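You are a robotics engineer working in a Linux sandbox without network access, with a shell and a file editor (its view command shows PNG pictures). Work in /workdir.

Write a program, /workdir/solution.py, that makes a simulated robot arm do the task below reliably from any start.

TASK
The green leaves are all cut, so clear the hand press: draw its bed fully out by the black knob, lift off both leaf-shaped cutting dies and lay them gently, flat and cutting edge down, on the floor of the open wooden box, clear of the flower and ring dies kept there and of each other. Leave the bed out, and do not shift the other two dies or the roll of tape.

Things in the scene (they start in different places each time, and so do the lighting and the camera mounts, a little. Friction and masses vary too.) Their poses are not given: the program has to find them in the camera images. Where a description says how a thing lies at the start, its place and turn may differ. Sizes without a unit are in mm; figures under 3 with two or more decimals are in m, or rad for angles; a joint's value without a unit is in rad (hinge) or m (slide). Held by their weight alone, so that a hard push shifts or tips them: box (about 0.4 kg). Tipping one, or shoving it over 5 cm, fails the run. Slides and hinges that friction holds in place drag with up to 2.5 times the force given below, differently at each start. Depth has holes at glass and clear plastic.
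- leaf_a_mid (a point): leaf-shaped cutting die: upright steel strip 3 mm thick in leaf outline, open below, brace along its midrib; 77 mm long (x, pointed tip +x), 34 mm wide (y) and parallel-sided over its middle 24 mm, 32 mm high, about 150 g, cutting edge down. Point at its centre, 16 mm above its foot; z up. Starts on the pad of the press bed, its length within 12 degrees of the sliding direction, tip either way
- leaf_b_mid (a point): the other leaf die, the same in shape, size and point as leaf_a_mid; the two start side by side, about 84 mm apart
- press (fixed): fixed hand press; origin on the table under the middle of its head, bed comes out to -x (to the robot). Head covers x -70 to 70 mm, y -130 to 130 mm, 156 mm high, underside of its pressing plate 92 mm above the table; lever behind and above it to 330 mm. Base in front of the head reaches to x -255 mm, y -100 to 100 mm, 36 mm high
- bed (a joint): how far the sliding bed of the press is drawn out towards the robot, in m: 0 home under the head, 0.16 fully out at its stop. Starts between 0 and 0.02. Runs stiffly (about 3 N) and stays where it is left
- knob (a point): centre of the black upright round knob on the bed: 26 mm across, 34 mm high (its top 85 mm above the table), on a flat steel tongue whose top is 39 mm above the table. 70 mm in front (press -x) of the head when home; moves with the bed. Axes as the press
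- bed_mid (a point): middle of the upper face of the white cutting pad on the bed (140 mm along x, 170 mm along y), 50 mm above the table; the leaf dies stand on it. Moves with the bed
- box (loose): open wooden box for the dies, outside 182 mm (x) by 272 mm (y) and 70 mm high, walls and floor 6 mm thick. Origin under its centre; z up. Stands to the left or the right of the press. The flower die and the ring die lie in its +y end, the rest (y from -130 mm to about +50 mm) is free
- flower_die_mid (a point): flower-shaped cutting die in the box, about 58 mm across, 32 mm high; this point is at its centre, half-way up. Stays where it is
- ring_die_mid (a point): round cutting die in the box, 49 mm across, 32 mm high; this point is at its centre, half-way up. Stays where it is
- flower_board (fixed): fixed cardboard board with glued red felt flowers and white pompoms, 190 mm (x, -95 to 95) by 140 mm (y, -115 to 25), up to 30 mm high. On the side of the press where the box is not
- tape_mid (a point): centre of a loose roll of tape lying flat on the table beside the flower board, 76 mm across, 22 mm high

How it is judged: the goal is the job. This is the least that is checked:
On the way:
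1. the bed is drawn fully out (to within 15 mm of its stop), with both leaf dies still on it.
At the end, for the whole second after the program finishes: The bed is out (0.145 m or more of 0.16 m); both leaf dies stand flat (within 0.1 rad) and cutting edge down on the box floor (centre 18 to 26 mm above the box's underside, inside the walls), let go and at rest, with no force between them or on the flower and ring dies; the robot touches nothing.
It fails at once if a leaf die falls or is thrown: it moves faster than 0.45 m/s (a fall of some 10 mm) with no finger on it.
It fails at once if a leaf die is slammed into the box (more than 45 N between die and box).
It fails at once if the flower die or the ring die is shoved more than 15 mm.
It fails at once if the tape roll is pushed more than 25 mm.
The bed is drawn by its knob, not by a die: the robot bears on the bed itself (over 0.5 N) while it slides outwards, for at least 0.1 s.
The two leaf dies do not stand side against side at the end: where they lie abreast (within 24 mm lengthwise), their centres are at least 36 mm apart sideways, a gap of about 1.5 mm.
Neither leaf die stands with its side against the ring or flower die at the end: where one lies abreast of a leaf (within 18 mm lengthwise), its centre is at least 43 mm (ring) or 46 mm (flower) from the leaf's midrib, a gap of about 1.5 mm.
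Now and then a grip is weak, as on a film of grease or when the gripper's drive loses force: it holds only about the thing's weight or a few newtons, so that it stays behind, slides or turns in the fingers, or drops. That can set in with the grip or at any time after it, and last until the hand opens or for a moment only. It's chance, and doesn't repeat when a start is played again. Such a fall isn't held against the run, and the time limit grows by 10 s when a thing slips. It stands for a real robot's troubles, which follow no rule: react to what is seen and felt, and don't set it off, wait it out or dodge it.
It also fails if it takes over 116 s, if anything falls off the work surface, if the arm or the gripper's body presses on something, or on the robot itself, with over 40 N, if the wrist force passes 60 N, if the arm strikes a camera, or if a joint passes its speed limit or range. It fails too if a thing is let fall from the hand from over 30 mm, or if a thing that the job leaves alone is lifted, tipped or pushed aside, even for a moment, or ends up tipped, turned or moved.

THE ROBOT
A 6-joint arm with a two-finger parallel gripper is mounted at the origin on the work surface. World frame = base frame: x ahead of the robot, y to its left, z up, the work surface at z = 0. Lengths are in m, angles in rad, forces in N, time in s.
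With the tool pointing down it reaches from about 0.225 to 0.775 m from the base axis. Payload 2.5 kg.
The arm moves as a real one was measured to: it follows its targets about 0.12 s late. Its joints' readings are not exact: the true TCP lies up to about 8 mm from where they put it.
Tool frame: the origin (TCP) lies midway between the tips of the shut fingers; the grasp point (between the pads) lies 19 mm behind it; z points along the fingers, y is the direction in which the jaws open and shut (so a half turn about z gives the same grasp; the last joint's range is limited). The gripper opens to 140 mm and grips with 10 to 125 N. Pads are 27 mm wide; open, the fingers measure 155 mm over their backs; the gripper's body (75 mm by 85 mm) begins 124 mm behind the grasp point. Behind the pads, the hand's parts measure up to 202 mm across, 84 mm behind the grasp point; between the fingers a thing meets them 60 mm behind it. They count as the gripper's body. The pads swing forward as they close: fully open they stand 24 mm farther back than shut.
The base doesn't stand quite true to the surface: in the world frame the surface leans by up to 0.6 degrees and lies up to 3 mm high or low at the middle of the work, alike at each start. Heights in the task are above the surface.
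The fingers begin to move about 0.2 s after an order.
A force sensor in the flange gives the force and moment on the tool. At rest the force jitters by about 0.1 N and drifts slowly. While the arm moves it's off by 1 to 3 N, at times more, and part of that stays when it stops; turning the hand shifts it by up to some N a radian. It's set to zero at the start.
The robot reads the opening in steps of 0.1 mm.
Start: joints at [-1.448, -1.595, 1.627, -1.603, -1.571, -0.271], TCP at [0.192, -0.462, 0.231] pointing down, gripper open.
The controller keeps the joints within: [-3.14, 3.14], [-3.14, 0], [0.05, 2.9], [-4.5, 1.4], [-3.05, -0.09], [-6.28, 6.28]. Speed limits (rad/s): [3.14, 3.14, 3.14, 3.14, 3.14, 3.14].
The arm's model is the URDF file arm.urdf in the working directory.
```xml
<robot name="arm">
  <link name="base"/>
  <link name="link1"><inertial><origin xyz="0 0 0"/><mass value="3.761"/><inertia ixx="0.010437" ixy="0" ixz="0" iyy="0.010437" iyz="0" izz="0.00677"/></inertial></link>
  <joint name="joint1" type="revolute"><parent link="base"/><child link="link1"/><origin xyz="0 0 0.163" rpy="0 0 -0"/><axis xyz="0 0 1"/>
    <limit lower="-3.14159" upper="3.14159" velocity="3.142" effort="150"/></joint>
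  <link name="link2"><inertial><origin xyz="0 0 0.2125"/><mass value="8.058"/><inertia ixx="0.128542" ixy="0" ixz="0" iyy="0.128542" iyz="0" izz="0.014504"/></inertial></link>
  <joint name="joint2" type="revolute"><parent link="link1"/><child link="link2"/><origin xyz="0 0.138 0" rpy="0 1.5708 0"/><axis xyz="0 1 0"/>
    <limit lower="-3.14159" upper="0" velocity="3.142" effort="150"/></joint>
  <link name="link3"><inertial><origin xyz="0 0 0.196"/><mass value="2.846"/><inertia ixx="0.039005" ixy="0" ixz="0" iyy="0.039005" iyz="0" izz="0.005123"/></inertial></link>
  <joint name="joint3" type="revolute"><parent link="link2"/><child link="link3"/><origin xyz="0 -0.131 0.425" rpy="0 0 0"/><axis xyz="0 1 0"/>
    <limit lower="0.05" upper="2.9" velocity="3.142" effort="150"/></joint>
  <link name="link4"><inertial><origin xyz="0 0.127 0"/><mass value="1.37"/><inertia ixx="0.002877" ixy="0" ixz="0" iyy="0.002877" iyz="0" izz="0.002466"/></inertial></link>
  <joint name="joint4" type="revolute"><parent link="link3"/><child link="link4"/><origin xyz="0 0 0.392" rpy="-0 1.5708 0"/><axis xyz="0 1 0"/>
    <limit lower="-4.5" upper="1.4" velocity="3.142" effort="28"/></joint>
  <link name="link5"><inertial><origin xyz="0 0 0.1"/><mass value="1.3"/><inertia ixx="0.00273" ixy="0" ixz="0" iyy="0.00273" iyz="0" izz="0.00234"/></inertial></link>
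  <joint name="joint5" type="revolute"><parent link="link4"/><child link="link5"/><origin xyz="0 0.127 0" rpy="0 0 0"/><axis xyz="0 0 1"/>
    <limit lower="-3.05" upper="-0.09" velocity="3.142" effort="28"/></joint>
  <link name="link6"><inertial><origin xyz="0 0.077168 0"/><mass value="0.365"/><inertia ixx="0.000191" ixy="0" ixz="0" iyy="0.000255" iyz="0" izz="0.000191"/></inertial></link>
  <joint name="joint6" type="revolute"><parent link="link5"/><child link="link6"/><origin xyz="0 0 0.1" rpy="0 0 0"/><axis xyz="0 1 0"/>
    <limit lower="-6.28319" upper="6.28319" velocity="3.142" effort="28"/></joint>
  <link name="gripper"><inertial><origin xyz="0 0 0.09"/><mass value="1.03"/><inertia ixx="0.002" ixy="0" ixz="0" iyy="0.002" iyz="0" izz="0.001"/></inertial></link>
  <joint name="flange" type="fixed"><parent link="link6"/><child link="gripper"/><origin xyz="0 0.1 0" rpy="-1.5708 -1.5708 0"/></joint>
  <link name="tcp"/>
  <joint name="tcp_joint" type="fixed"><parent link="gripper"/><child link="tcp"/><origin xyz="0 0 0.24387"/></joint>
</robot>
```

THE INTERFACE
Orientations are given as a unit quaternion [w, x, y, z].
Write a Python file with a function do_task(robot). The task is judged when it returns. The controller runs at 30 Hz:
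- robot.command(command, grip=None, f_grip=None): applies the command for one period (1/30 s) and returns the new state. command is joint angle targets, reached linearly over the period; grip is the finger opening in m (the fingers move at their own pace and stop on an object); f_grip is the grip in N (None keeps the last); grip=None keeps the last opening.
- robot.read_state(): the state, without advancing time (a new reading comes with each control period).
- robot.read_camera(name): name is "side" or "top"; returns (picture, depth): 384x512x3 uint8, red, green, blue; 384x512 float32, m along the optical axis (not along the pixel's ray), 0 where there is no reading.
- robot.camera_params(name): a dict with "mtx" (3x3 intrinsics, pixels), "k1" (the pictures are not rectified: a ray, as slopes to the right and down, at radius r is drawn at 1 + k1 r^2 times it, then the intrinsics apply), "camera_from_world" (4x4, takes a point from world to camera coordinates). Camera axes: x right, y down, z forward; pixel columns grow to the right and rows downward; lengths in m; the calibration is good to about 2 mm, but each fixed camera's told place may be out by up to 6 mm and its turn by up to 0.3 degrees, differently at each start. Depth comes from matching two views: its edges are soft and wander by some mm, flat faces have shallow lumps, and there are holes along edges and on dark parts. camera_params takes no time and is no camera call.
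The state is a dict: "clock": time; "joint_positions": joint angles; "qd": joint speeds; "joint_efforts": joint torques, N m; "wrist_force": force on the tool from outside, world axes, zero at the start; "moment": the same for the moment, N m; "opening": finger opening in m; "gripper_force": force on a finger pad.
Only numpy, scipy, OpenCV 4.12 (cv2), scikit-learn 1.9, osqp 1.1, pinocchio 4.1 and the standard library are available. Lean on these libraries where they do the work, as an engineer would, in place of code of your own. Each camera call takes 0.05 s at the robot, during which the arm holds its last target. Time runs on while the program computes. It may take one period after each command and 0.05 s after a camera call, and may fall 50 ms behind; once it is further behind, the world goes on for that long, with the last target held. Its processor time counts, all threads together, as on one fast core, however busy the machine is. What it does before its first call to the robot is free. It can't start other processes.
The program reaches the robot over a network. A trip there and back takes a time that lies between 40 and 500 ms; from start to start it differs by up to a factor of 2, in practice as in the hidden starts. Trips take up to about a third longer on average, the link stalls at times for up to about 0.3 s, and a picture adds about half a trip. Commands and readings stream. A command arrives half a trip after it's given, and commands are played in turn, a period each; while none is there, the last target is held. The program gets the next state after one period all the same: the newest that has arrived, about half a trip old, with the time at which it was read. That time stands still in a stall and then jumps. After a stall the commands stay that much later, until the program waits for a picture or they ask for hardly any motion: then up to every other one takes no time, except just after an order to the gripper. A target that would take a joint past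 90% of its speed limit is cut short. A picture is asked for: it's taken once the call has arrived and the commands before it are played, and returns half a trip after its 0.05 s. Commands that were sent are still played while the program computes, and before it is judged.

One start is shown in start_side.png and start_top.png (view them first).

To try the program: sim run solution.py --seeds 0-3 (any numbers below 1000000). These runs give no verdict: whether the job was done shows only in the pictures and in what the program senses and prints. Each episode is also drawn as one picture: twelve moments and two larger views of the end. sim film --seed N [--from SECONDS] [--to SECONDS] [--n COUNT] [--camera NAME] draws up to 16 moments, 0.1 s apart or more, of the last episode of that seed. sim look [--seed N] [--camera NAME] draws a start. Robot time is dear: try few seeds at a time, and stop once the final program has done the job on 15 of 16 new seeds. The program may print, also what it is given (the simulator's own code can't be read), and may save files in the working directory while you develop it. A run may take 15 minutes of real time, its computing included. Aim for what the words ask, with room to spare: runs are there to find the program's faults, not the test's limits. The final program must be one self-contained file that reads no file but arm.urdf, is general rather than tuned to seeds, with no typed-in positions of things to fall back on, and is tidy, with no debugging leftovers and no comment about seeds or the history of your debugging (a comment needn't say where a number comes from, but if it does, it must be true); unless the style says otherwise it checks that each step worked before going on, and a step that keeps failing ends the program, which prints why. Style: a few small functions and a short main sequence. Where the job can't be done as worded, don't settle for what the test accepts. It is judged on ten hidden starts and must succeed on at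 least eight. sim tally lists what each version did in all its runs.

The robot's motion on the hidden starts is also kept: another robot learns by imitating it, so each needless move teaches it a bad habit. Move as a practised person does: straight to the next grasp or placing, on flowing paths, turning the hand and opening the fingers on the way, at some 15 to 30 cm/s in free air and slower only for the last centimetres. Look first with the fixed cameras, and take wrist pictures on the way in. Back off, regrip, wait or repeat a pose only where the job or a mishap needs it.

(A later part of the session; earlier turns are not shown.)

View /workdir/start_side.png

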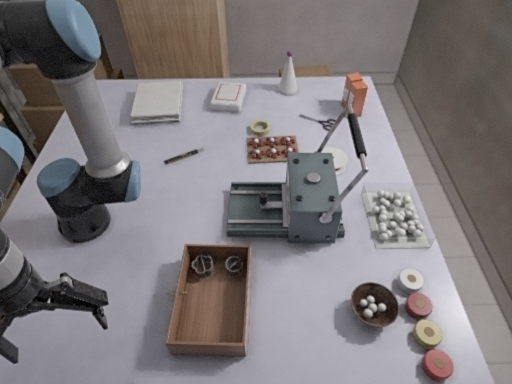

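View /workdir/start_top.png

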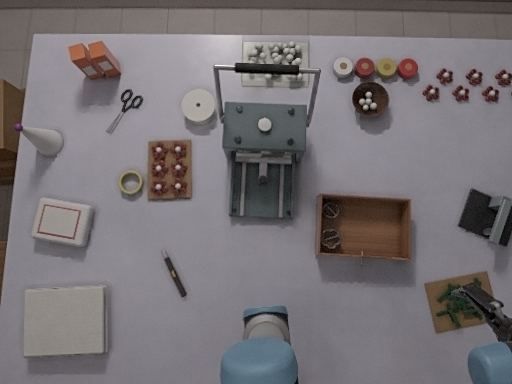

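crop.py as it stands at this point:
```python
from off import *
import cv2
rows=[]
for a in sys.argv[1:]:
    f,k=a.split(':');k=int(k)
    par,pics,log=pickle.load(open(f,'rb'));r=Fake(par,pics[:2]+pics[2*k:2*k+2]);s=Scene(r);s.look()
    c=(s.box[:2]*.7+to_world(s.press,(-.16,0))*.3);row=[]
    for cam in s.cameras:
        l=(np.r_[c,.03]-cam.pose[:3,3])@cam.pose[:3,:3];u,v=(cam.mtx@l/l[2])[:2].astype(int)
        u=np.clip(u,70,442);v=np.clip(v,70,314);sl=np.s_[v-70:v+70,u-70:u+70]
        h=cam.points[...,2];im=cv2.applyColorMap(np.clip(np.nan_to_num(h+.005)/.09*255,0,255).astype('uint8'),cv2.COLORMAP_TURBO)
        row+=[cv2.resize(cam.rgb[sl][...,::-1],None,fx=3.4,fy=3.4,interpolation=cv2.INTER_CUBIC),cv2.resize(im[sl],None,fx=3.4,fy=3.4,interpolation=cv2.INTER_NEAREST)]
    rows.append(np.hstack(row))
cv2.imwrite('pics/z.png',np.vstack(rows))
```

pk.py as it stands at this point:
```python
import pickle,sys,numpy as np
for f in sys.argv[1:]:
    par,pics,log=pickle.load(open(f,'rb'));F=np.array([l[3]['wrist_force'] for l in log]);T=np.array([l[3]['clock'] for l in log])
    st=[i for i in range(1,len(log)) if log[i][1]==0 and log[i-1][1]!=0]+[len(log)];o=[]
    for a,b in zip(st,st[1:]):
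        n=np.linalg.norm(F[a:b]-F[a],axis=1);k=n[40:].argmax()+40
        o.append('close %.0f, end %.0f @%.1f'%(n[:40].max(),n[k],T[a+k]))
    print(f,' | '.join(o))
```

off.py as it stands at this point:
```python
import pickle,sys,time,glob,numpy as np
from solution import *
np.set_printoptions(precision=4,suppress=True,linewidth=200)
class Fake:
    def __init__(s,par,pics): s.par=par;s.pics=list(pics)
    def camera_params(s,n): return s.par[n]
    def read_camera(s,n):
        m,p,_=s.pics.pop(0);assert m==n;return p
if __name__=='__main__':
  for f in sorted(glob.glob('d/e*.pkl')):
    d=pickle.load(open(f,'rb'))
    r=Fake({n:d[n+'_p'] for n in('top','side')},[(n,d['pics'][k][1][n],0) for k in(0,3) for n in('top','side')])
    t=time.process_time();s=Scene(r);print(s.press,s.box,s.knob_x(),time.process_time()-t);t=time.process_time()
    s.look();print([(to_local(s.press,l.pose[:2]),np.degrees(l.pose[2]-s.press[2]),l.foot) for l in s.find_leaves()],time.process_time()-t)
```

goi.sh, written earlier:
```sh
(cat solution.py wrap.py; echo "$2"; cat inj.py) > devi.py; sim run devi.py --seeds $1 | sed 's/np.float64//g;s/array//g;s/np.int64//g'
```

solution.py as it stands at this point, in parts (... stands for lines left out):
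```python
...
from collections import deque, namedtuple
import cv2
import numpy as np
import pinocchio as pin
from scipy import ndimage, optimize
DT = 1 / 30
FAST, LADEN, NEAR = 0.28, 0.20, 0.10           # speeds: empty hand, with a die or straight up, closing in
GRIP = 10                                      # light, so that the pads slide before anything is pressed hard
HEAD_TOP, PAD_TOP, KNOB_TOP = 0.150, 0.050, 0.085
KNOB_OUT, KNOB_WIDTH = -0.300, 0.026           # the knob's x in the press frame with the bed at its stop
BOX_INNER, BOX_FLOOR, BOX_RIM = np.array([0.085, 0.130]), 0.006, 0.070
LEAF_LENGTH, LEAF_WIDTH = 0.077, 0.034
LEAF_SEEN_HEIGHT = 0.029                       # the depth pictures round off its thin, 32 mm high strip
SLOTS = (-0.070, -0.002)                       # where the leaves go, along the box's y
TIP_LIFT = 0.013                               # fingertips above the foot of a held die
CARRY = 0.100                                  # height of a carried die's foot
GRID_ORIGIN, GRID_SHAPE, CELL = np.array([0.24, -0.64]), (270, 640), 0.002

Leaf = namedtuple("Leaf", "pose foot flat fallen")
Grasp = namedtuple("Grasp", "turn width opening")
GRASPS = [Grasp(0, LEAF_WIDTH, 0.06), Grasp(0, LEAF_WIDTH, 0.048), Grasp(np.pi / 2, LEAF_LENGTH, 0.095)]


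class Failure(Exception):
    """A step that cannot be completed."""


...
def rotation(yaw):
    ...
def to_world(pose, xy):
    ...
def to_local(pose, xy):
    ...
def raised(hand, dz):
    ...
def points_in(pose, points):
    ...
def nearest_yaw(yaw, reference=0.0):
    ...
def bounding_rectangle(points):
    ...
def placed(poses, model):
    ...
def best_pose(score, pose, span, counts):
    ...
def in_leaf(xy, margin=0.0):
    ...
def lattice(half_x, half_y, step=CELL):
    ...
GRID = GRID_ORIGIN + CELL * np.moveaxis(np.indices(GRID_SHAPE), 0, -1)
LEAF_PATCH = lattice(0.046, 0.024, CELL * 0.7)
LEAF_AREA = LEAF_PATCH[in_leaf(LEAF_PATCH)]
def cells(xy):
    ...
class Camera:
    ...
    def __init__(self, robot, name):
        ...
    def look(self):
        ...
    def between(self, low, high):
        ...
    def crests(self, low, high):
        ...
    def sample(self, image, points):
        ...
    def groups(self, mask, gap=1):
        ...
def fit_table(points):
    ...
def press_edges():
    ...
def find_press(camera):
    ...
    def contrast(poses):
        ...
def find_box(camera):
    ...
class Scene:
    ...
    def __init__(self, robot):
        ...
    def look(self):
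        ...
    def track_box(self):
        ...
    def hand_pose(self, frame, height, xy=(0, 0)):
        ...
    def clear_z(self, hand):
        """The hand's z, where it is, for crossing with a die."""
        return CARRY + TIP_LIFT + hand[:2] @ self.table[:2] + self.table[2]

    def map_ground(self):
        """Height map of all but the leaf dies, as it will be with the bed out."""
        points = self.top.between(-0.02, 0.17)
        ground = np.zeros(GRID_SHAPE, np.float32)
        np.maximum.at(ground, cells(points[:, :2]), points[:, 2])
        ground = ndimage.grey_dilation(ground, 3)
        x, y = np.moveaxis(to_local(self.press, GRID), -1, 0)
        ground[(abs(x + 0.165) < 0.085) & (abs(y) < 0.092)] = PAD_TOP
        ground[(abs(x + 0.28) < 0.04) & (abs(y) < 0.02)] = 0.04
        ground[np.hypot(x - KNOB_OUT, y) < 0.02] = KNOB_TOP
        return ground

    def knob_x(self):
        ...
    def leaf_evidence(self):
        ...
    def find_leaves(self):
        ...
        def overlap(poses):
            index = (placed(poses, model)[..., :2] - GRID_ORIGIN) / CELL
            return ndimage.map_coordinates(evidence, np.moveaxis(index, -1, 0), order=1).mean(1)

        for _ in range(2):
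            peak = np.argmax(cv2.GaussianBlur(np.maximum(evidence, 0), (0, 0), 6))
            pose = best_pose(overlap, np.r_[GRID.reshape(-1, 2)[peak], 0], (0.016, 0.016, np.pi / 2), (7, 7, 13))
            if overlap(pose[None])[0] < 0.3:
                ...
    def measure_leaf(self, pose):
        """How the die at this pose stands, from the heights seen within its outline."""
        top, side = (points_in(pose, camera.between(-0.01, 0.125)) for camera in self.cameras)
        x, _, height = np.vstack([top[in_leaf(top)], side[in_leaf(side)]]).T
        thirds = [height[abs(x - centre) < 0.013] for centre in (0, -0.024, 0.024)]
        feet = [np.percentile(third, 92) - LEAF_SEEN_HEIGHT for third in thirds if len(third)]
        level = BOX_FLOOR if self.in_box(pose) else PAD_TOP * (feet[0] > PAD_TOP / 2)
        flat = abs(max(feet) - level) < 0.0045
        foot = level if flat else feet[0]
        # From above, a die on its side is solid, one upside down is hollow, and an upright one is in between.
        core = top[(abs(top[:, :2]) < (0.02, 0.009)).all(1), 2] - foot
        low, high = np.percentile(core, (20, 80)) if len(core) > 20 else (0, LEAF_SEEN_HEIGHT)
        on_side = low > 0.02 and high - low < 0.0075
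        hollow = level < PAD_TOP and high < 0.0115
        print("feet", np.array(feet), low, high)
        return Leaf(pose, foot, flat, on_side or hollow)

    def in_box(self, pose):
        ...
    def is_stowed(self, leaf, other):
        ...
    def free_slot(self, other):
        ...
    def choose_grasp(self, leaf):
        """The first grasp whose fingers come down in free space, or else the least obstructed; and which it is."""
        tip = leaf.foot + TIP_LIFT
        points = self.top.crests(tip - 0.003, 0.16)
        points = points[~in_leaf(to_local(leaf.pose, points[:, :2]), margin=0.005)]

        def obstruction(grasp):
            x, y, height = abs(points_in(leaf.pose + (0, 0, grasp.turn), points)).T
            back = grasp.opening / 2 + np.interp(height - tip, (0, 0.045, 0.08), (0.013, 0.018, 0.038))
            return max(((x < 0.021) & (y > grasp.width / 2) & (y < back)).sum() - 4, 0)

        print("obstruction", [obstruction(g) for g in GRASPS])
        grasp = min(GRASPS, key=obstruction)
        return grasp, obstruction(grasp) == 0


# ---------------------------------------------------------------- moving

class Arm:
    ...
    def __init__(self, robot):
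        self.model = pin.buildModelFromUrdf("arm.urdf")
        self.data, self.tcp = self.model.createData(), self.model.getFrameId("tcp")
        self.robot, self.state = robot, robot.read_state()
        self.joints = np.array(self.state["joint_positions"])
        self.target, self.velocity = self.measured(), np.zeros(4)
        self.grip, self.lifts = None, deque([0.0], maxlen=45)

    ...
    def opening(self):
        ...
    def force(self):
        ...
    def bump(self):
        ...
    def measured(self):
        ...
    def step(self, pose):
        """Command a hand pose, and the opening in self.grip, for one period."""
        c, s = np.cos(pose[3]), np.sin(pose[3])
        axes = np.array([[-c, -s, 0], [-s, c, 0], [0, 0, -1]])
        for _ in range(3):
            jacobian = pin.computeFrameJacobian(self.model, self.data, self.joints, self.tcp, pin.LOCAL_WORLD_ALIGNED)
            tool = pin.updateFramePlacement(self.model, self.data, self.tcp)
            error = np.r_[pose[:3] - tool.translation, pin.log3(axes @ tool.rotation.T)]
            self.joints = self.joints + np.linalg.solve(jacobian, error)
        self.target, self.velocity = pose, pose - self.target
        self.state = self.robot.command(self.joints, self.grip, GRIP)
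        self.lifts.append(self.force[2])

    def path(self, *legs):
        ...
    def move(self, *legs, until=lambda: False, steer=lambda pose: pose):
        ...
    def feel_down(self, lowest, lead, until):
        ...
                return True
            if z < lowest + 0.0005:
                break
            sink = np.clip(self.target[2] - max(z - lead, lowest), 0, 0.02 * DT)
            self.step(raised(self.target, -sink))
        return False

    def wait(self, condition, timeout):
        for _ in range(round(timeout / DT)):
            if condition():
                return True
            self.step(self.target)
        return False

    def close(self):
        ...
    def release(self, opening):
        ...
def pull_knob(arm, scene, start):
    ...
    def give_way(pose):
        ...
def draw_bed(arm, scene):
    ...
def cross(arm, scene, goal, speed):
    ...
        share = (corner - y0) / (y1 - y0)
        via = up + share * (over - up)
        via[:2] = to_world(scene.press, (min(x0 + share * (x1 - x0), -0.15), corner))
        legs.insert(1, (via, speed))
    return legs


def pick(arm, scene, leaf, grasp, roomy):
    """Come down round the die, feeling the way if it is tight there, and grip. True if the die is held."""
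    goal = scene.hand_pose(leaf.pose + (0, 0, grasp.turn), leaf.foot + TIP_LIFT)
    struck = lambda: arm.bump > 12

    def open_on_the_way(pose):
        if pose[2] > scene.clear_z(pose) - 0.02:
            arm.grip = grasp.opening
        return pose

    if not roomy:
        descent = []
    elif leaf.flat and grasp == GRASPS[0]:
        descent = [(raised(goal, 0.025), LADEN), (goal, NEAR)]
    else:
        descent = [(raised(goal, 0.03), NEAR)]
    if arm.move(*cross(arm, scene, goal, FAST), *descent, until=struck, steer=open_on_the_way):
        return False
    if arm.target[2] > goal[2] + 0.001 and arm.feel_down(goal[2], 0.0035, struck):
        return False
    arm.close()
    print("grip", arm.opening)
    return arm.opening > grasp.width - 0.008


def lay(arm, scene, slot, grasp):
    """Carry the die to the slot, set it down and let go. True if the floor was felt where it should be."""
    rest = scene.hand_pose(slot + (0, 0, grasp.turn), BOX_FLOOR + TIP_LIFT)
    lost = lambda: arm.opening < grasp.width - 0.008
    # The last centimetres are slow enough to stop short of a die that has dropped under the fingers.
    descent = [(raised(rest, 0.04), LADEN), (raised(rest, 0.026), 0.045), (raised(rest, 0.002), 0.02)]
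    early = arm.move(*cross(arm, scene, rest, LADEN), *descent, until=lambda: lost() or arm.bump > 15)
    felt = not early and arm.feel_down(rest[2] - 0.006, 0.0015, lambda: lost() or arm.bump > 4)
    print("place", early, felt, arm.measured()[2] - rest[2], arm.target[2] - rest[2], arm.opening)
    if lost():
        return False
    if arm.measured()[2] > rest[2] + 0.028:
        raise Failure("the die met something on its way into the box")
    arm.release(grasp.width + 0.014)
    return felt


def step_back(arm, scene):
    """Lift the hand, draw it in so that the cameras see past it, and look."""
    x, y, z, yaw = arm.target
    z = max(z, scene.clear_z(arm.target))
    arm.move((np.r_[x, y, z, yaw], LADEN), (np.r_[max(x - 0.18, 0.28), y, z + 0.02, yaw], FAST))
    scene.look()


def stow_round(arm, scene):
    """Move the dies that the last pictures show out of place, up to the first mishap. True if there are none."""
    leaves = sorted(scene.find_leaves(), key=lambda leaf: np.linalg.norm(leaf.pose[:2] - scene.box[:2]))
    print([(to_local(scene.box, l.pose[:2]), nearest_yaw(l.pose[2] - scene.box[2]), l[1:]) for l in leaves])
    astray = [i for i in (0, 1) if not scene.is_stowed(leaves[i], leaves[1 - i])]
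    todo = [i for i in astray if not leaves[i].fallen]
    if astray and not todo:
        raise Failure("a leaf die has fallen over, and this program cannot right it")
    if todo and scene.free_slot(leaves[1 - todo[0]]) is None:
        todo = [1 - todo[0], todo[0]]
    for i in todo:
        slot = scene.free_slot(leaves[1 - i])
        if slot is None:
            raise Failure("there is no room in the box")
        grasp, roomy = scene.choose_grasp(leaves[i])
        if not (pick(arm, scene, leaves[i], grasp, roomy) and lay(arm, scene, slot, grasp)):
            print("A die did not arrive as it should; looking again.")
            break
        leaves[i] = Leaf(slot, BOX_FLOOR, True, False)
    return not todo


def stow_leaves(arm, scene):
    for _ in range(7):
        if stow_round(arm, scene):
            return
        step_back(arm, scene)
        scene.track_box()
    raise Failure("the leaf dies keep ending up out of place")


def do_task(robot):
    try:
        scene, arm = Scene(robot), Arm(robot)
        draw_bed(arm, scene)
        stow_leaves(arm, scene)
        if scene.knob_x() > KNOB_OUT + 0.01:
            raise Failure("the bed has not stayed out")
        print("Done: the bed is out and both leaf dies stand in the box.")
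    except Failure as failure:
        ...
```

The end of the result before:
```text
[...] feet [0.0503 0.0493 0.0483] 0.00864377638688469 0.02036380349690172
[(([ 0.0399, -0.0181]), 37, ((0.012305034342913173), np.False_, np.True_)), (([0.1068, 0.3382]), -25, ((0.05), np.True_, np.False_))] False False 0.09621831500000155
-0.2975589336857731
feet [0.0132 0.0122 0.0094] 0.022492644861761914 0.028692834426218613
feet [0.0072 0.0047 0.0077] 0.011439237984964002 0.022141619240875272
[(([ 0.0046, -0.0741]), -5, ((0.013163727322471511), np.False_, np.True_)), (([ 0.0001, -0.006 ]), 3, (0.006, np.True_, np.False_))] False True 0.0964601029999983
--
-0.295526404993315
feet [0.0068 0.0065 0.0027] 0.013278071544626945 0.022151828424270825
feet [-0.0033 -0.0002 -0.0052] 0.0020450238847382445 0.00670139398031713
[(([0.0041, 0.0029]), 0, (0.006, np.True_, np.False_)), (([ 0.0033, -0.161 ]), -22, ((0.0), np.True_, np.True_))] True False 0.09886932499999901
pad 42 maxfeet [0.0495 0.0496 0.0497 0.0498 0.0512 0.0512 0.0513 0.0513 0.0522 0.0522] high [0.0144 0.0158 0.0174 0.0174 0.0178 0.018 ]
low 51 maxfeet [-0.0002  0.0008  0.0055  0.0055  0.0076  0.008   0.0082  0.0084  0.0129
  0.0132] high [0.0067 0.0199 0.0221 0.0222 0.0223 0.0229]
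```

```bash
cd /workdir; bash goi.sh 30-31 "SALT=0;WHICH=[1];WHEN=(0.7,1.5);DUR=7" | cut -c1-220 | grep -v drawn; bash goi.sh 32-37 "SALT=1;WHICH=[2,3];WHEN=(1.1,3.6);DUR=4" | cut -c1-220| grep -v drawn
```

```text
seed 30: ran (34.17 s, 0.88 s of it while the program computed)
  peaks (forces smoothed over 0.04 s; joint_speed as a share of its limit): {'wrist_N': 20.93, 'joint_speed': 0.28}
  printed:
    INJECT 1 0.8666666666666667
    pull 0.004901989883079219 False 0.05816214897343489
    The stop was not felt; looking for the knob again.
    pull 0.003840574122957068 True 0.0011622262322614977
    feet [0.0501 0.0501 0.051 ] 0.006598890388442055 0.019596666148620677
    feet [0.0505 0.0515 0.0495] 0.007717271778155639 0.01923206377948473
    [(([0.102 , 0.3044]), (-0.1676497008447686), ((0.05), np.True_, np.False_)), (([0.1284, 0.3878]), (-0.28400498431105725), ((0.05), np.True_, np.False_))]
    obstruction [0, 0, 0]
    grip 0.034034
    place False True -0.0006062033765797392 -0.002080027548551298 0.034034
    obstruction [0, 0, (14)]
    grip 0.033462
    place False True -0.00047005034773722407 -0.001883599622400806 0.033462
    feet [0.0055 0.0058 0.0055] 0.014838074585667679 0.027383189237775135
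    feet [0.0063 0.0067 0.0055] 0.014921179251025006 0.024167641651264372
    [(([-0.0027, -0.0034]), (-0.054621846160697096), (0.006, np.True_, np.False_)), (([-0.0008, -0.071 ]), (-0.08371066702726937), (0.006, np.True_, np.False_))]
    Done: the bed is out and both leaf dies stand in the box.
    d/r02cbbe34_0.pkl
seed 31: ran (35.02 s, 0.57 s of it while the program computed)
  peaks (forces smoothed over 0.04 s; joint_speed as a share of its limit): {'wrist_N': 18.7, 'joint_speed': 0.28}
  printed:
    INJECT 1 0.9666666666666667
    pull 0.0033712892694864388 False 0.05002292174570267
    The stop was not felt; looking for the knob again.
    pull 0.002094628443985122 True 0.001115788863791032
    feet [0.0517 0.0513 0.0504] 0.00962134101783662 0.019438568852579136
    feet [0.0503 0.0508 0.0504] 0.0064745072233926716 0.020084196477062072
    [(([ 0.06  , -0.4004]), (-0.10914881513517183), ((0.05), np.True_, np.False_)), (([ 0.0818, -0.4803]), (0.29809467699683845), ((0.05), np.True_, np.False_))]
    obstruction [0, 0, (31)]
    grip 0.035750000000000004
    place False True -0.00023429945658458642 -0.0016358370815346308 0.035750000000000004
    obstruction [0, 0, (92)]
    grip 0.033462
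    place False True 8.141047472539492e-05 -0.0013512197998766032 0.033462
    feet [0.0082 0.0053 0.0074] 0.011969086552377271 0.02447752550973442
    feet [0.0071 0.0062 0.0058] 0.010903665520340531 0.02030513008176516
    [(([0.0017, 0.0011]), (0.03162527655670444), (0.006, np.True_, np.False_)), (([ 0.0019, -0.0653]), (0.03162527655670444), (0.006, np.True_, np.False_))]
    Done: the bed is out and both leaf dies stand in the box.
    d/r00b4a58f_0.pkl
2 run
seed 32: ran (26.46 s, 0.5 s of it while the program computed)
  peaks (forces smoothed over 0.04 s; joint_speed as a share of its limit): {'wrist_N': 20.08, 'joint_speed': 0.22}
  printed:
    INJECT 3 2.8666666666666667
    pull -0.005085438562430805 True -0.0023890754874561085
    feet [0.0508 0.0497 0.0504] 0.006913428414986374 0.020336358709619053
    feet [0.0511 0.0509 0.0506] 0.00799340342551642 0.019626310788882304
    [(([ 0.0855, -0.2421]), (-0.04873977232204041), ((0.05), np.True_, np.False_)), (([ 0.0885, -0.3299]), (0.009437869411103916), ((0.05), np.True_, np.False_))]
    obstruction [0, 0, (51)]
    grip 0.034892
    place False True -0.0007671248129972122 -0.002100545297434843 0.034892
    obstruction [0, 0, (60)]
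    grip 0.033319
    place True False 0.023080964179033516 0.012415718125806333 0.021879000000000003
    A die did not arrive as it should; looking again.
    feet [0.0055 0.0034 0.0067] 0.010180006261763831 0.023528546700286077
    feet [0.0072 0.0073 0.0078] 0.013657961135786195 0.02445118218443063
    [(([0.001 , 0.0021]), (0.09607216315170608), (0.006, np.True_, np.False_)), (([ 0.004 , -0.0581]), (-0.02028312031458257), (0.006, np.True_, np.False_))]
    Done: the bed is out and both leaf dies stand in the box.
    d/r032fe5e8_0.pkl
seed 33: ran (27.23 s, 0.69 s of it while the program computed)
  peaks (forces smoothed over 0.04 s; joint_speed as a share of its limit): {'wrist_N': 19.51, 'joint_speed': 0.22}
  printed:
    INJECT 3 3.566666666666667
    pull 0.0006361480132844701 True -0.00044958449291839674
    feet [0.0509 0.0515 0.0494] 0.007694821281967509 0.02090723873115181
    feet [0.0513 0.0516 0.0514] 0.0076387239271287245 0.019345353896125152
    [(([ 0.0399, -0.2581]), (-0.23200227381232774), ((0.05), np.True_, np.False_)), (([ 0.0144, -0.3376]), (-0.46471284074490526), ((0.05), np.True_, np.False_))]
    obstruction [0, 0, (25)]
    grip 0.034034
    place False True 0.00020631188223498367 -0.00125089217236222 0.034034
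    obstruction [0, 0, 0]
    grip 0.034749
    place True False 0.009157287606790982 0.00212633587038746 0.033605
    A die did not arrive as it should; looking again.
    feet [0.0085 0.0083 0.0099] 0.008244532655505673 0.02055685239319454
    feet [0.0056 0.0077 0.0074] 0.009631571188820931 0.02228640845110477
    [(([0.0066, 0.0024]), (0.23682967184458925), (0.006, np.True_, np.False_)), (([ 0.005 , -0.0687]), (0.062296746645156276), (0.006, np.True_, np.False_))]
    Done: the bed is out and both leaf dies stand in the box.
    d/r0243d716_0.pkl
seed 34: stopped at 34.63 s: the force at the wrist passed 60 N (34.63 s, 0.72 s of it while the program computed)
  peaks (forces smoothed over 0.04 s; joint_speed as a share of its limit): {'wrist_N': 65.54, 'joint_speed': 0.41}
  printed:
    INJECT 3 2.9
    pull 0.0014368852908560766 True -0.0005230520444587612
    feet [0.0495 0.0491 0.0515] 0.008411944166106168 0.021462316749434846
    feet [0.05   0.0496 0.0506] 0.006792902722140794 0.018672383139684532
    [(([0.0536, 0.3072]), (-0.11830303213775406), ((0.05), np.True_, np.False_)), (([0.0693, 0.3904]), (-0.11830303213775406), ((0.05), np.True_, np.False_))]
    obstruction [0, 0, 0]
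    grip 0.033605
    place False True 0.0011482791524925033 -9.299657310683947e-05 0.033462
    obstruction [0, 0, 0]
    grip 0.03432
    place True False 0.07165739070845105 0.030873834815709673 0.023881
    A die did not arrive as it should; looking again.
    feet [0.0117 0.0115 0.0096] 0.025036873180702333 0.02919172496246142
    feet [0.0085 0.0063 0.0071] 0.015429942231372926 0.025709491773060353
    [(([-0.0049, -0.0474]), (-0.05894915978929194), ((0.011686737908211741), np.False_, np.True_)), (([-0.0035, -0.075 ]), (-0.029860338922719665), (0.006, np.True_, np.False_))]
    obstruction [(47), (31), 0]
    grip 0.060489
    A die did not arrive as it should; looking again.
    feet [0.007  0.0054 0.0072] 0.01749818792834014 0.025532562212802416
    feet [0.083  0.0102 0.015 ] 0 0.029
    [(([-0.0059, -0.0759]), (0.07944443359850117), (0.006, np.True_, np.False_)), (([0.2952, 0.2283]), (1.2429972682613872), ((0.08304940139507642), np.False_, np.False_))]
    obstruction [(115), (91), 0]
    d/r01500e8f_0.pkl
seed 35: ran (28.23 s, 0.99 s of it while the program computed)
  peaks (forces smoothed over 0.04 s; joint_speed as a share of its limit): {'wrist_N': 21.34, 'joint_speed': 0.24}
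  printed:
    INJECT 2 2.933333333333333
    pull 0.0005780287267271049 True -8.406525319384653e-05
    feet [0.0515 0.0527 0.0515] 0.006323670495615468 0.017932104698162223
    feet [0.0513 0.0524 0.0498] 0.0061237108578194015 0.01911158908899743
    [(([ 0.022 , -0.2857]), (0.4877825652388954), ((0.05), np.True_, np.False_)), (([ 0.0651, -0.3499]), (0.13871671484002945), ((0.05), np.True_, np.False_))]
    obstruction [0, 0, 0]
    grip 0.033748
    place True False 0.022570242707170837 0.015104525635971342 0.023881
    A die did not arrive as it should; looking again.
    feet [0.0488 0.0505 0.0488] 0.006126182932970166 0.019250384817737526
    feet [0.0061 0.0062 0.0038] 0.01218374946481979 0.02405410343142464
    [(([ 0.004 , -0.0021]), (0.02008221093859408), (0.006, np.True_, np.False_)), (([ 0.0655, -0.3514]), (0.22370395700459955), ((0.05), np.True_, np.False_))]
    obstruction [0, 0, (42)]
    grip 0.033462
    place False True -0.0001303515617312144 -0.001479272794553588 0.033462
    feet [0.0055 0.0049 0.0053] 0.010784436620649837 0.023744962721546036
    feet [0.0074 0.0068 0.0062] 0.008312744858805106 0.022125447696904367
    [(([ 0.0039, -0.0032]), (0.10616475703526485), (0.006, np.True_, np.False_)), (([-0.0008, -0.0653]), (-0.03927934729759608), (0.006, np.True_, np.False_))]
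    Done: the bed is out and both leaf dies stand in the box.
    d/r030f9fc5_0.pkl
seed 36: ran (40.67 s, 0.38 s of it while the program computed)
  peaks (forces smoothed over 0.04 s; joint_speed as a share of its limit): {'wrist_N': 21.29, 'joint_speed': 0.35}
  printed:
    INJECT 2 1.4
    pull 0.0031788436581924235 True -0.0012734547348378586
    feet [0.0495 0.0493 0.0497] 0.010009862315011761 0.021258039449591065
    feet [0.0497 0.0497 0.0491] 0.006635897727726165 0.019863710885965107
    [(([-0.0291,  0.2907]), (-0.4030478295319915), ((0.05), np.True_, np.False_)), (([0.0031, 0.3711]), (-0.19942608346598645), ((0.05), np.True_, np.False_))]
    obstruction [0, 0, (6)]
    grip 0.035178
    place True False 0.09502715131268018 0.09474777290225128 0.0
    A die did not arrive as it should; looking again.
    feet [ 0.0001  0.0003 -0.    ] 0.008182948988155202 0.020591427603336085
    feet [0.0502 0.0482 0.0507] 0.0067126832771261455 0.018791803496717618
    [(([-0.0678,  0.1772]), (-0.16980678114009518), ((0.0), np.True_, np.False_)), (([0.0026, 0.3712]), (-0.16980678114009518), ((0.05), np.True_, np.False_))]
    obstruction [(11), (6), 0]
    grip 0.073645
    place False True -0.0004061901377159713 -0.0018244539308797589 0.073502
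    obstruction [0, 0, (71)]
    grip 0.03432
    place False True -0.0002887712860683636 -0.0017272203807247102 0.03432
    feet [0.0068 0.0065 0.0072] 0.018615408586728555 0.027464692150305177
    feet [0.0067 0.0058 0.0049] 0.016922026181641993 0.02752272443374048
    [(([-0.    , -0.0043]), (0.06146978764601241), (0.006, np.True_, np.False_)), (([-0.0006, -0.0715]), (-0.02579667495370397), (0.006, np.True_, np.False_))]
    Done: the bed is out and both leaf dies stand in the box.
    d/r00733f73_0.pkl
seed 37: ran (34.64 s, 0.17 s of it while the program computed)
  peaks (forces smoothed over 0.04 s; joint_speed as a share of its limit): {'wrist_N': 20.01, 'joint_speed': 0.37}
  printed:
    INJECT 2 1.4
    pull 0.002933498331354134 True 0.0025546379357156606
    feet [0.0492 0.049  0.0487] 0.006225246288534677 0.019223198669191435
    feet [0.0521 0.0525 0.0507] 0.006770253929510242 0.018199162346131767
    [(([ 0.0315, -0.2827]), (-0.09507273865533739), ((0.05), np.True_, np.False_)), (([ 0.0384, -0.3696]), (0.1667266491438122), ((0.05), np.True_, np.False_))]
    obstruction [0, 0, 0]
    grip 0.033462
    place True False 0.0934609517413188 0.09360560668039344 0.0
    A die did not arrive as it should; looking again.
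    feet [0.0499 0.049  0.0499] 0.007256021276676926 0.01996622421856096
    feet [ 0.0004 -0.0005  0.0001] 0.009551354947450783 0.019024541380464336
    [(([ 0.0289, -0.1728]), (0.1430803212105356), ((0.0), np.True_, np.False_)), (([ 0.0418, -0.3684]), (0.2303467838102522), ((0.05), np.True_, np.False_))]
    obstruction [(16), (12), 0]
    grip 0.073645
    place False True -9.683563028000525e-05 -0.0015172048189652163 0.073502
    obstruction [0, 0, 0]
    grip 0.033605
    place False True 4.707524729701679e-05 -0.0013781525077542559 0.033462
    feet [0.0064 0.0063 0.0059] 0.012942771043284505 0.024184442818504088
    feet [0.0073 0.0071 0.0088] 0.01066391784631415 0.022772491948390698
    [(([ 0.0048, -0.0014]), (0.018738900804811998), (0.006, np.True_, np.False_)), (([-0.0015, -0.0662]), (-0.010349920061760054), (0.006, np.True_, np.False_))]
    Done: the bed is out and both leaf dies stand in the box.
    d/r03d06dfd_0.pkl
6 run
```

```bash
cd /workdir; python3 crop.py d/r01500e8f_0.pkl:2 d/r01500e8f_0.pkl:3 d/r0243d716_0.pkl:2; python3 pk.py d/r032fe5e8_0.pkl d/r0243d716_0.pkl d/r030f9fc5_0.pkl d/r03d06dfd_0.pkl d/r02cbbe34_0.pkl
```

View /workdir/pics/z.png

```text
d/r032fe5e8_0.pkl close 21, end 21 @7.8 | close 6, end 15 @16.3 | close 11, end 3 @20.9 | close 3, end 3 @23.3
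d/r0243d716_0.pkl close 21, end 20 @7.6 | close 3, end 19 @16.1 | close 6, end 3 @21.2 | close 19, end 3 @24.8
d/r030f9fc5_0.pkl close 8, end 24 @7.2 | close 6, end 4 @12.0 | close 3, end 4 @14.7 | close 4, end 17 @24.3
d/r03d06dfd_0.pkl close 23, end 20 @6.3 | close 6, end 3 @10.0 | close 4, end 5 @14.4 | close 4, end 15 @22.8 | close 9, end 19 @30.8
Traceback (most recent call last):
  File "/workdir/pk.py", line 6, in <module>
    n=np.linalg.norm(F[a:b]-F[a],axis=1);k=n[40:].argmax()+40
                                           ~~~~~~~~~~~~~^^
ValueError: attempt to get argmax of an empty sequence
```

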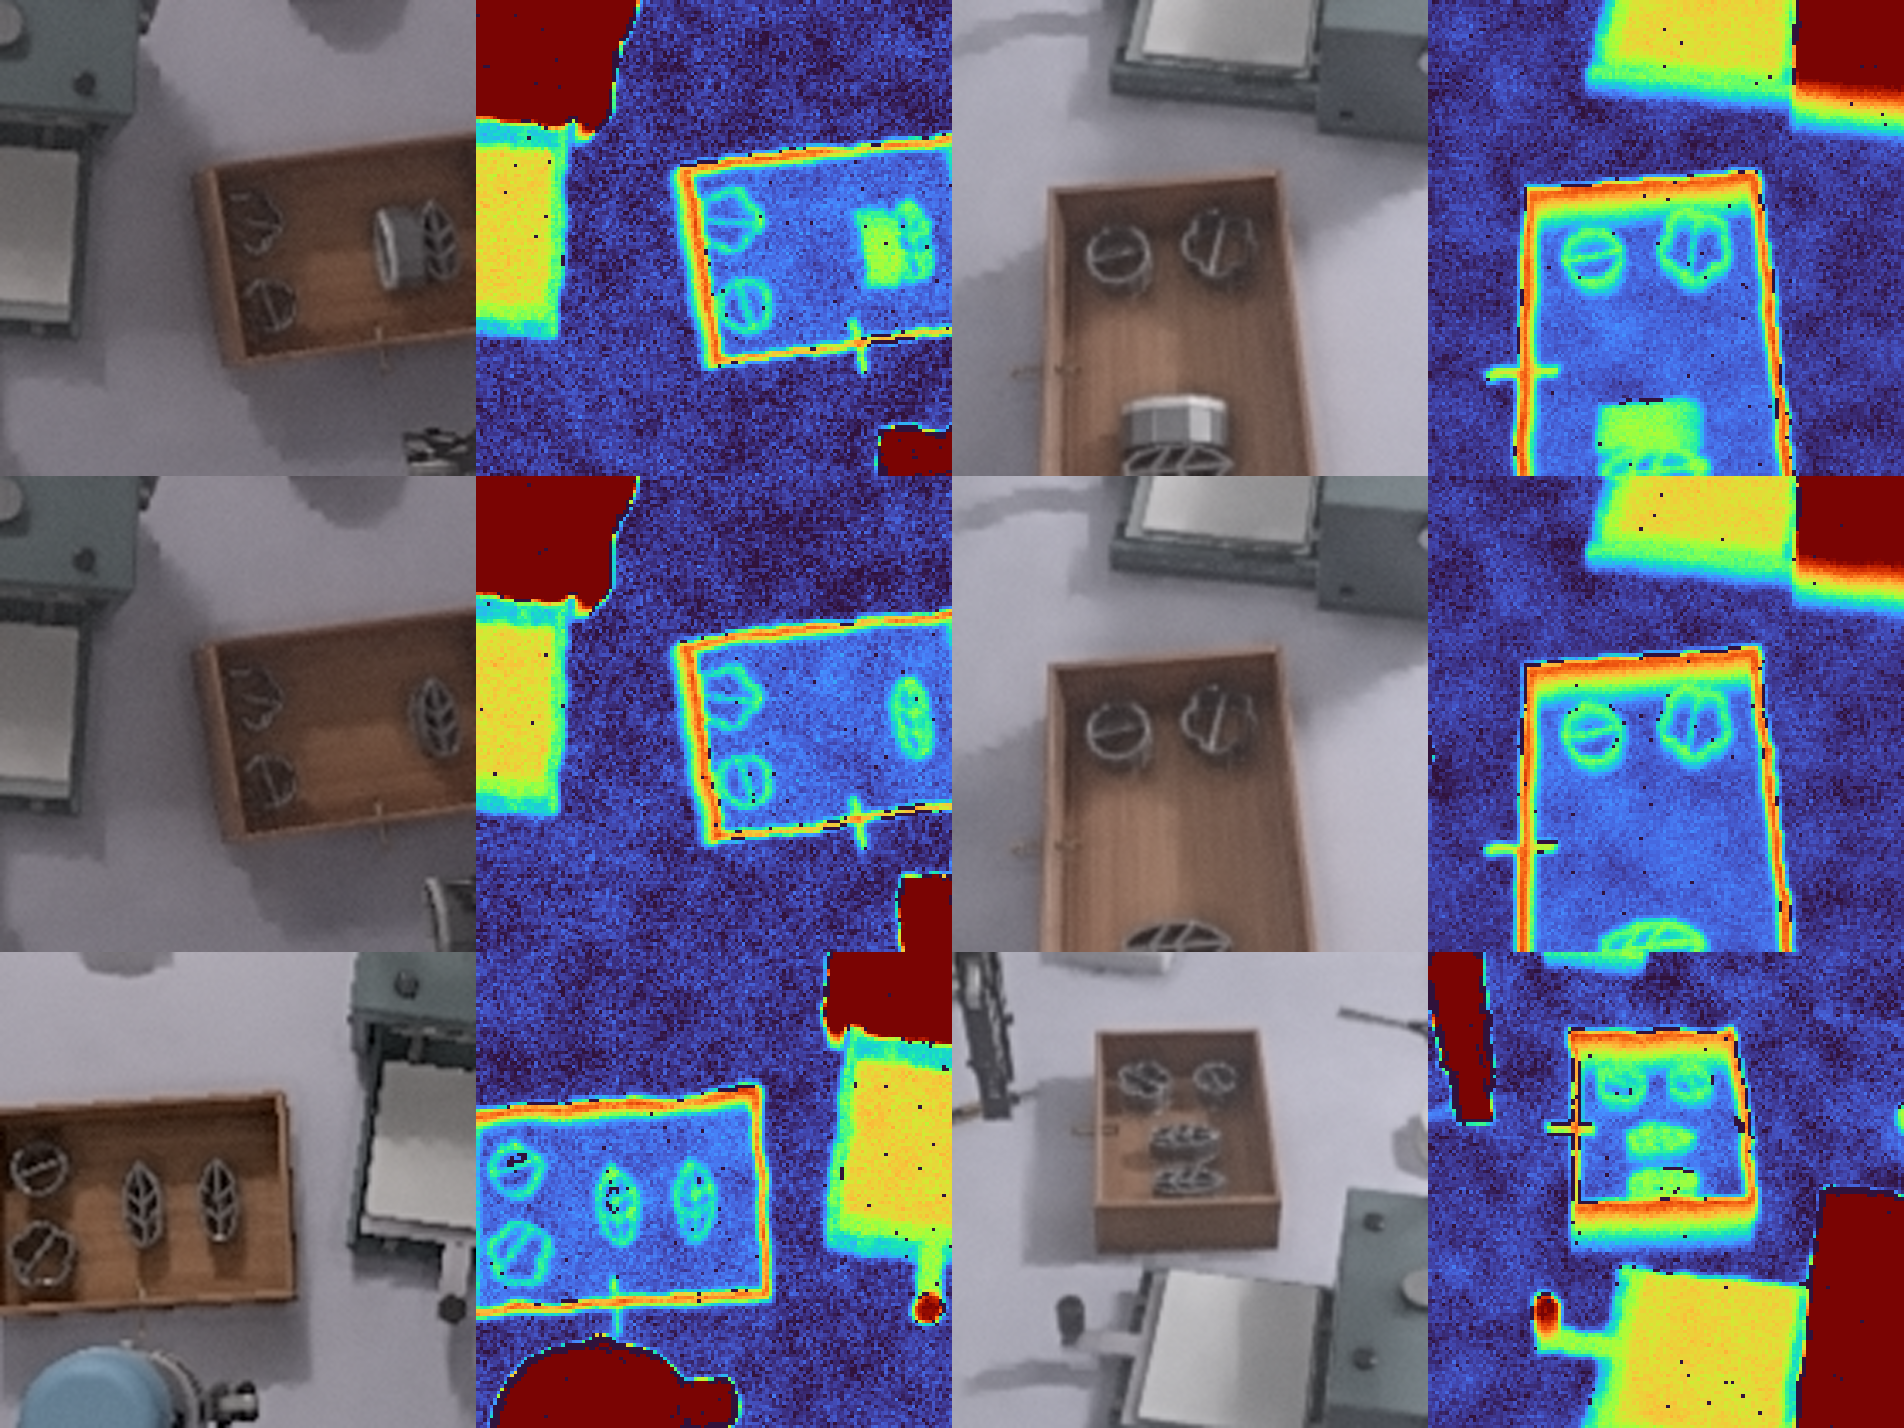

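```bash
cd /workdir; cp solution.py v2.py; python3 - <<'E'
s=open('solution.py').read()
def rep(a,b):
    global s
    assert s.count(a)==1,(s.count(a),a)
    s=s.replace(a,b)
rep("TIP_LIFT = 0.013                               # fingertips above the foot of a held die\n","BENCH = (-0.175, 0)                            # where on the pad a fallen die is righted, in the press frame\n")
rep("CARRY = 0.100                                  # height of a carried die's foot","CROSSING = 0.113                               # height of the fingertips between press and box")
rep("CARRY + TIP_LIFT + hand","CROSSING + hand")
rep('''Grasp = namedtuple("Grasp", "turn width opening")
GRASPS = [Grasp(0, LEAF_WIDTH, 0.06), Grasp(0, LEAF_WIDTH, 0.048), Grasp(np.pi / 2, LEAF_LENGTH, 0.095)]''',
'''Grasp = namedtuple("Grasp", "turn width opening height")    # height: of the TCP above the die's foot
ACROSS = Grasp(0, LEAF_WIDTH, 0.060, 0.013)
NARROW = Grasp(0, LEAF_WIDTH, 0.048, 0.013)
END_ON = Grasp(np.pi / 2, LEAF_LENGTH, 0.095, 0.007)''')
rep('''        ground[np.hypot(x - KNOB_OUT, y) < 0.02] = KNOB_TOP
''','''        ground[np.hypot(x - KNOB_OUT, y) < 0.02] = KNOB_TOP
        ground[(x > -0.078) & (abs(y) < 0.15)] = HEAD_TOP
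''')
rep("if overlap(pose[None])[0] < 0.3:","if overlap(pose[None])[0] < 0.4:")
rep('''        foot = level if flat else feet[0]
''','')
rep('''.all(1), 2] - foot
''','''.all(1), 2] - (level if flat else feet[0])
''')
rep('''        hollow = level < PAD_TOP and high < 0.0115
        print("feet", np.array(feet), low, high)
        return Leaf(pose, foot, flat, on_side or hollow)
''','''        foot = level if flat else max(feet[0] - 0.006 * on_side, 0)
        print("feet", np.array(feet), low, high)
        return Leaf(pose, foot, flat, on_side or high < 0.01)

    def towards_edge(self, leaf):
        """For a die on its side, the direction of its cutting edge, which is ground bright."""
        strip = np.linspace((-0.012, 0.011, 0), (0.012, 0.011, 0), 9)
        pose = leaf.pose - np.r_[self.top.shift, 0]
        points = placed(np.array([pose, pose + (0, 0, np.pi)]), strip + (0, 0, leaf.foot + LEAF_WIDTH))
        left, right = self.top.sample(self.top.rgb.mean(-1), points).mean(1)
        print("edge", left, right)
        return rotation(pose[2])[:, 1] * (1 if left > right else -1)
''')
rep('''        tip = leaf.foot + TIP_LIFT
''','''        tip = leaf.foot + ACROSS.height
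''')
rep('''        print("obstruction", [obstruction(g) for g in GRASPS])
        grasp = min(GRASPS, key=obstruction)''','''        print("obstruction", [obstruction(g) for g in (ACROSS, NARROW, END_ON)])
        grasp = min((ACROSS, NARROW, END_ON), key=obstruction)''')
rep("self.grip, self.lifts = None, deque","self.grip, self.lean, self.lifts = None, 0.0, deque")
rep('''"""Command a hand pose, and the opening in self.grip, for one period."""''','''"""Command a hand pose for one period, with the opening self.grip and the tilt self.lean about the jaw axis."""''')
rep("[0, 0, -1]])\n","[0, 0, -1]]) @ pin.exp3(np.array([0, self.lean, 0]))\n")
rep('''    def wait(self''','''    def lean_to(self, angle):
        start, steps = self.lean, round(abs(angle - self.lean) / 0.6 / DT)
        for phase in np.linspace(0, np.pi, steps):
            self.lean = start + (angle - start) * (1 - np.cos(phase)) / 2
            self.step(self.target)

    def wait(self''')
a=s.index('def pick(');b=s.index('def step_back')
s=s[:a]+'''def pick(arm, scene, leaf, grasp, roomy):
    """Come down round the die, feeling the way if it is tight there, and grip. True if the die is held."""
    goal = scene.hand_pose(leaf.pose + (0, 0, grasp.turn), leaf.foot + grasp.height)
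    struck = lambda: arm.bump > 12

    def open_on_the_way(pose):
        if pose[2] > scene.clear_z(pose) - 0.02:
            arm.grip = grasp.opening
        return pose

    if not roomy:
        descent = []
    elif leaf.flat and grasp == ACROSS:
        descent = [(raised(goal, 0.025), LADEN), (goal, NEAR)]
    else:
        descent = [(raised(goal, 0.03), NEAR)]
    if arm.move(*cross(arm, scene, goal, FAST), *descent, until=struck, steer=open_on_the_way):
        return False
    if arm.target[2] > goal[2] + 0.001 and arm.feel_down(goal[2], 0.0035, struck):
        return False
    arm.close()
    print("grip", arm.opening)
    held = abs(arm.opening - grasp.width) < 0.008
    if not held:
        arm.release(grasp.opening)
    return held


def lay(arm, scene, place, level, grasp):
    """Carry the die to a place, set it down and let go. True if it was felt to land at that level."""
    rest = scene.hand_pose(place + (0, 0, grasp.turn), level + grasp.height)
    lost = lambda: arm.opening < grasp.width - 0.008
    # The last centimetres are slow enough to stop short of a die that has dropped under the fingers.
    descent = [(raised(rest, 0.04), LADEN), (raised(rest, 0.026), 0.045), (raised(rest, 0.002), 0.02)]
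    early = arm.move(*cross(arm, scene, rest, LADEN), *descent, until=lambda: lost() or arm.bump > 15)
    felt = not early and arm.feel_down(rest[2] - 0.006, 0.0015, lambda: lost() or arm.bump > 4)
    print("place", early, felt, arm.measured()[2] - rest[2], arm.target[2] - rest[2], arm.opening)
    arm.close()
    if arm.opening < 0.005:
        return False
    if arm.measured()[2] > rest[2] + 0.028:
        raise Failure("the die hangs askew in the fingers, or has met something on its way")
    landed = felt and not lost()
    arm.release(arm.opening + 0.014)
    return landed


def transfer(arm, scene, leaf, place, level):
    grasp, roomy = scene.choose_grasp(leaf)
    return pick(arm, scene, leaf, grasp, roomy) and lay(arm, scene, place, level, grasp)


def roll(arm, scene, leaf):
    """Take a fallen die on the pad by its ends and give it a quarter turn, cutting edge downwards."""
    edge = scene.towards_edge(leaf)
    goal = scene.hand_pose(leaf.pose + (0, 0, END_ON.turn), PAD_TOP + 0.013, (0, 0))
    goal[:2] += 0.004 * edge
    arm.grip = END_ON.opening
    arm.move(*cross(arm, scene, goal, FAST))
    lean = -np.copysign(np.pi / 4, edge @ rotation(arm.target[3])[:, 0])
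    arm.lean_to(lean)
    arm.move((raised(goal, 0.025), NEAR))
    arm.feel_down(goal[2], 0.0035, lambda: arm.bump > 8)
    arm.close()
    print("rollgrip", arm.opening, arm.measured()[2] - goal[2])
    if arm.opening > LEAF_LENGTH - 0.012:
        arm.move((raised(goal, 0.018), NEAR))
        arm.lean_to(-lean)
        arm.wait(lambda: False, 0.8)
        print("rolled", arm.feel_down(goal[2] - 0.008, 0.002, lambda: arm.bump > 4), arm.measured()[2] - goal[2], arm.opening)
    arm.release(END_ON.opening)
    arm.move((raised(goal, 0.06), NEAR))
    arm.lean_to(0)


def right_up(arm, scene, leaf):
    """The next step in standing a fallen die up: bring it to the pad, or roll it there."""
    bench = np.r_[to_world(scene.press, BENCH), scene.press[2]]
    if np.linalg.norm(leaf.pose[:2] - bench[:2]) < 0.012 and abs(nearest_yaw(leaf.pose[2] - bench[2])) < 0.3:
        roll(arm, scene, leaf)
    else:
        transfer(arm, scene, leaf, bench, PAD_TOP)


'''+s[b:]
a=s.index('    astray = [i');b=s.index('def stow_leaves')
s=s[:a]+'''    todo = [i for i in (0, 1) if not scene.is_stowed(leaves[i], leaves[1 - i])]
    todo.sort(key=lambda i: leaves[i].fallen)
    if not todo:
        return True
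    if leaves[todo[-1]].fallen and all(leaf.fallen or scene.in_box(leaf.pose) for leaf in leaves):
        right_up(arm, scene, leaves[todo[-1]])
        return False
    if scene.free_slot(leaves[1 - todo[0]]) is None:
        todo = [1 - todo[0], todo[0]]
    elif leaves[todo[-1]].fallen:
        todo.pop()
    for i in todo:
        slot = scene.free_slot(leaves[1 - i])
        if slot is None:
            raise Failure("there is no room in the box")
        if not transfer(arm, scene, leaves[i], slot, BOX_FLOOR):
            print("A die did not arrive as it should; looking again.")
            break
        leaves[i] = leaves[i]._replace(pose=slot)
    return False


'''+s[b:]
rep("for _ in range(7):","for _ in range(9):")
open('solution.py','w').write(s)
E
cat > yw.py <<'E'
from off import *
import solution,io,contextlib
Y=[]
for f in glob.glob('d/r*.pkl'):
    par,pics,log=pickle.load(open(f,'rb'));r=Fake(par,pics[:2]+pics[-2:]);s=Scene(r);s.look()
    with contextlib.redirect_stdout(io.StringIO()):
        try:L=s.find_leaves()
        except Failure as e: print(e,file=sys.stderr);continue
    Y+=[np.degrees(nearest_yaw(l.pose[2]-s.box[2])) for l in L if s.in_box(l.pose) and not l.fallen]
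    for l in L:
        if l.fallen: print(f,s.towards_edge(l))
print(np.sort(Y).round(),np.std(Y))
E
python3 yw.py
bash goi.sh 34 "SALT=1;WHICH=[2,3];WHEN=(1.1,3.6);DUR=4" | cut -c1-220| grep -v drawn
```

```text
edge 73.72052469120996 34.193331511090534
d/r034085a7_0.pkl [0.2868 0.958 ]
edge 116.9442878832597 100.53802383101004
d/r01bbe6ed_0.pkl [0.0291 0.9996]
[-8. -7. -6. -6. -5. -5. -4. -4. -4. -3. -3. -3. -2. -2. -2. -2. -2. -2. -1. -1. -1. -1. -0. -0. -0. -0. -0.  1.  1.  1.  1.  2.  2.  2.  3.  3.  3.  3.  4.  4.  6.  6.  7. 13.] 4.040251336527832
seed 34: stopped at 116.01 s: out of time (116.01 s, 0.89 s of it while the program computed)
  peaks (forces smoothed over 0.04 s; joint_speed as a share of its limit): {'wrist_N': 21.88, 'joint_speed': 0.56}
  printed:
    INJECT 3 2.9
    pull 0.0015232614879637303 True 3.586031097977631e-05
    feet [0.0507 0.0507 0.0517] 0.009154859408268217 0.023691967678045902
    feet [0.0508 0.0494 0.0509] 0.004240395027010294 0.01817697329878683
    [(([0.0542, 0.3081]), (-0.2063742673099218), ((0.05), np.True_, np.False_)), (([0.0705, 0.3898]), (-0.06093016297706111), ((0.05), np.True_, np.False_))]
    obstruction [0, 0, 0]
    grip 0.034034
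    place False True -0.0008620164486726825 -0.0018176309582291269 0.034034
    obstruction [0, 0, 0]
    grip 0.033605
    place True False 0.06290338542936376 0.028130394926029034 0.019734
    A die did not arrive as it should; looking again.
    feet [0.0136 0.0121 0.0117] 0.02497712043145822 0.029001748651262826
    feet [0.0082 0.005  0.0074] 0.015217300521127975 0.025267804497937054
    [(([ 0.0015, -0.0552]), (0.05191724404319009), ((0.007631092794432326), np.False_, np.True_)), (([-0.0047, -0.0829]), (0.02282842317661804), (0.006, np.True_, np.False_))]
    obstruction [(54), (38), 0]
    grip 0.073931
    place True False -0.012574446262769365 0.026522559151390887 0.063635
    feet [0.0133 0.0125 0.0101] 0.02515328410352906 0.029189996001195352
    feet [0.0058 0.0055 0.0062] 0.01486618330787239 0.02577451013119195
    [(([-0.0069, -0.0567]), (-0.3553535051641761), ((0.007308541086860814), np.False_, np.True_)), (([ 0.    , -0.0919]), (0.02280116610126215), (0.006, np.True_, np.False_))]
    obstruction [(39), (20), (17)]
    feet [0.0125 0.0117 0.009 ] 0.024553333998264194 0.029208282379934208
    feet [0.0062 0.0064 0.0075] 0.01516198046478228 0.024996281113912652
    [(([-0.0052, -0.0586]), (-0.2888362191547964), ((0.006475825085864745), np.False_, np.True_)), (([ 0.0013, -0.0895]), (0.002051989510925223), (0.006, np.True_, np.False_))]
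    obstruction [(49), (30), (9)]
    feet [0.0129 0.0118 0.0098] 0.025239512009046432 0.02964133406952994
    feet [0.0059 0.0059 0.0063] 0.014173111878431429 0.023416701052477923
    [(([-0.0061, -0.0595]), (-0.46920858075314986), ((0.006917094653747397), np.False_, np.True_)), (([-0.0012, -0.0907]), (-0.03287626775456731), (0.006, np.True_, np.False_))]
    obstruction [(54), (37), (20)]
    feet [0.0126 0.012  0.0106] 0.02365453110584736 0.028382771563911616
    feet [0.0064 0.0055 0.0069] 0.013569483529384085 0.026101628174728112
    [(([-0.0073, -0.0601]), (-0.5021878404813971), ((0.006564994592282542), np.False_, np.True_)), (([-0.0009, -0.0909]), (-0.06585552748281476), (0.006, np.True_, np.False_))]
    obstruction [(42), (31), (19)]
    feet [0.0128 0.0116 0.0094] 0.023658000802615833 0.02801191162238205
    feet [0.0068 0.0062 0.0058] 0.01451243488194317 0.02418188123398614
    [(([-0.006 , -0.0597]), (-0.465532319945962), ((0.006829613492190344), np.False_, np.True_)), (([ 0.0018, -0.0893]), (-0.05828882781395173), (0.006, np.True_, np.False_))]
    obstruction [(48), (33), (17)]
    feet [0.0123 0.0115 0.0103] 0.025839049780745284 0.02940642843306027
    feet [0.0062 0.0066 0.0064] 0.014203006962294202 0.02490126766867526
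    [(([-0.0063, -0.0592]), (-0.43953750860971574), ((0.006275121773622572), np.False_, np.True_)), (([ 0.0018, -0.0906]), (0.02588362525543908), (0.006, np.True_, np.False_))]
    obstruction [(45), (29), (20)]
    feet [0.0126 0.012  0.0088] 0.024492153912738474 0.028514736766863277
    feet [0.0066 0.0069 0.0061] 0.01619257829265252 0.02363678827364098
    [(([-0.004 , -0.0585]), (-0.3793443998947632), ((0.006594502596615296), np.False_, np.True_)), (([ 0.0027, -0.0903]), (0.02789909223724707), (0.006, np.True_, np.False_))]
    obstruction [(51), (36), (12)]
    d/r01500e8f_1.pkl
1 run
a leaf die is not to be seen
a leaf die is not to be seen
```

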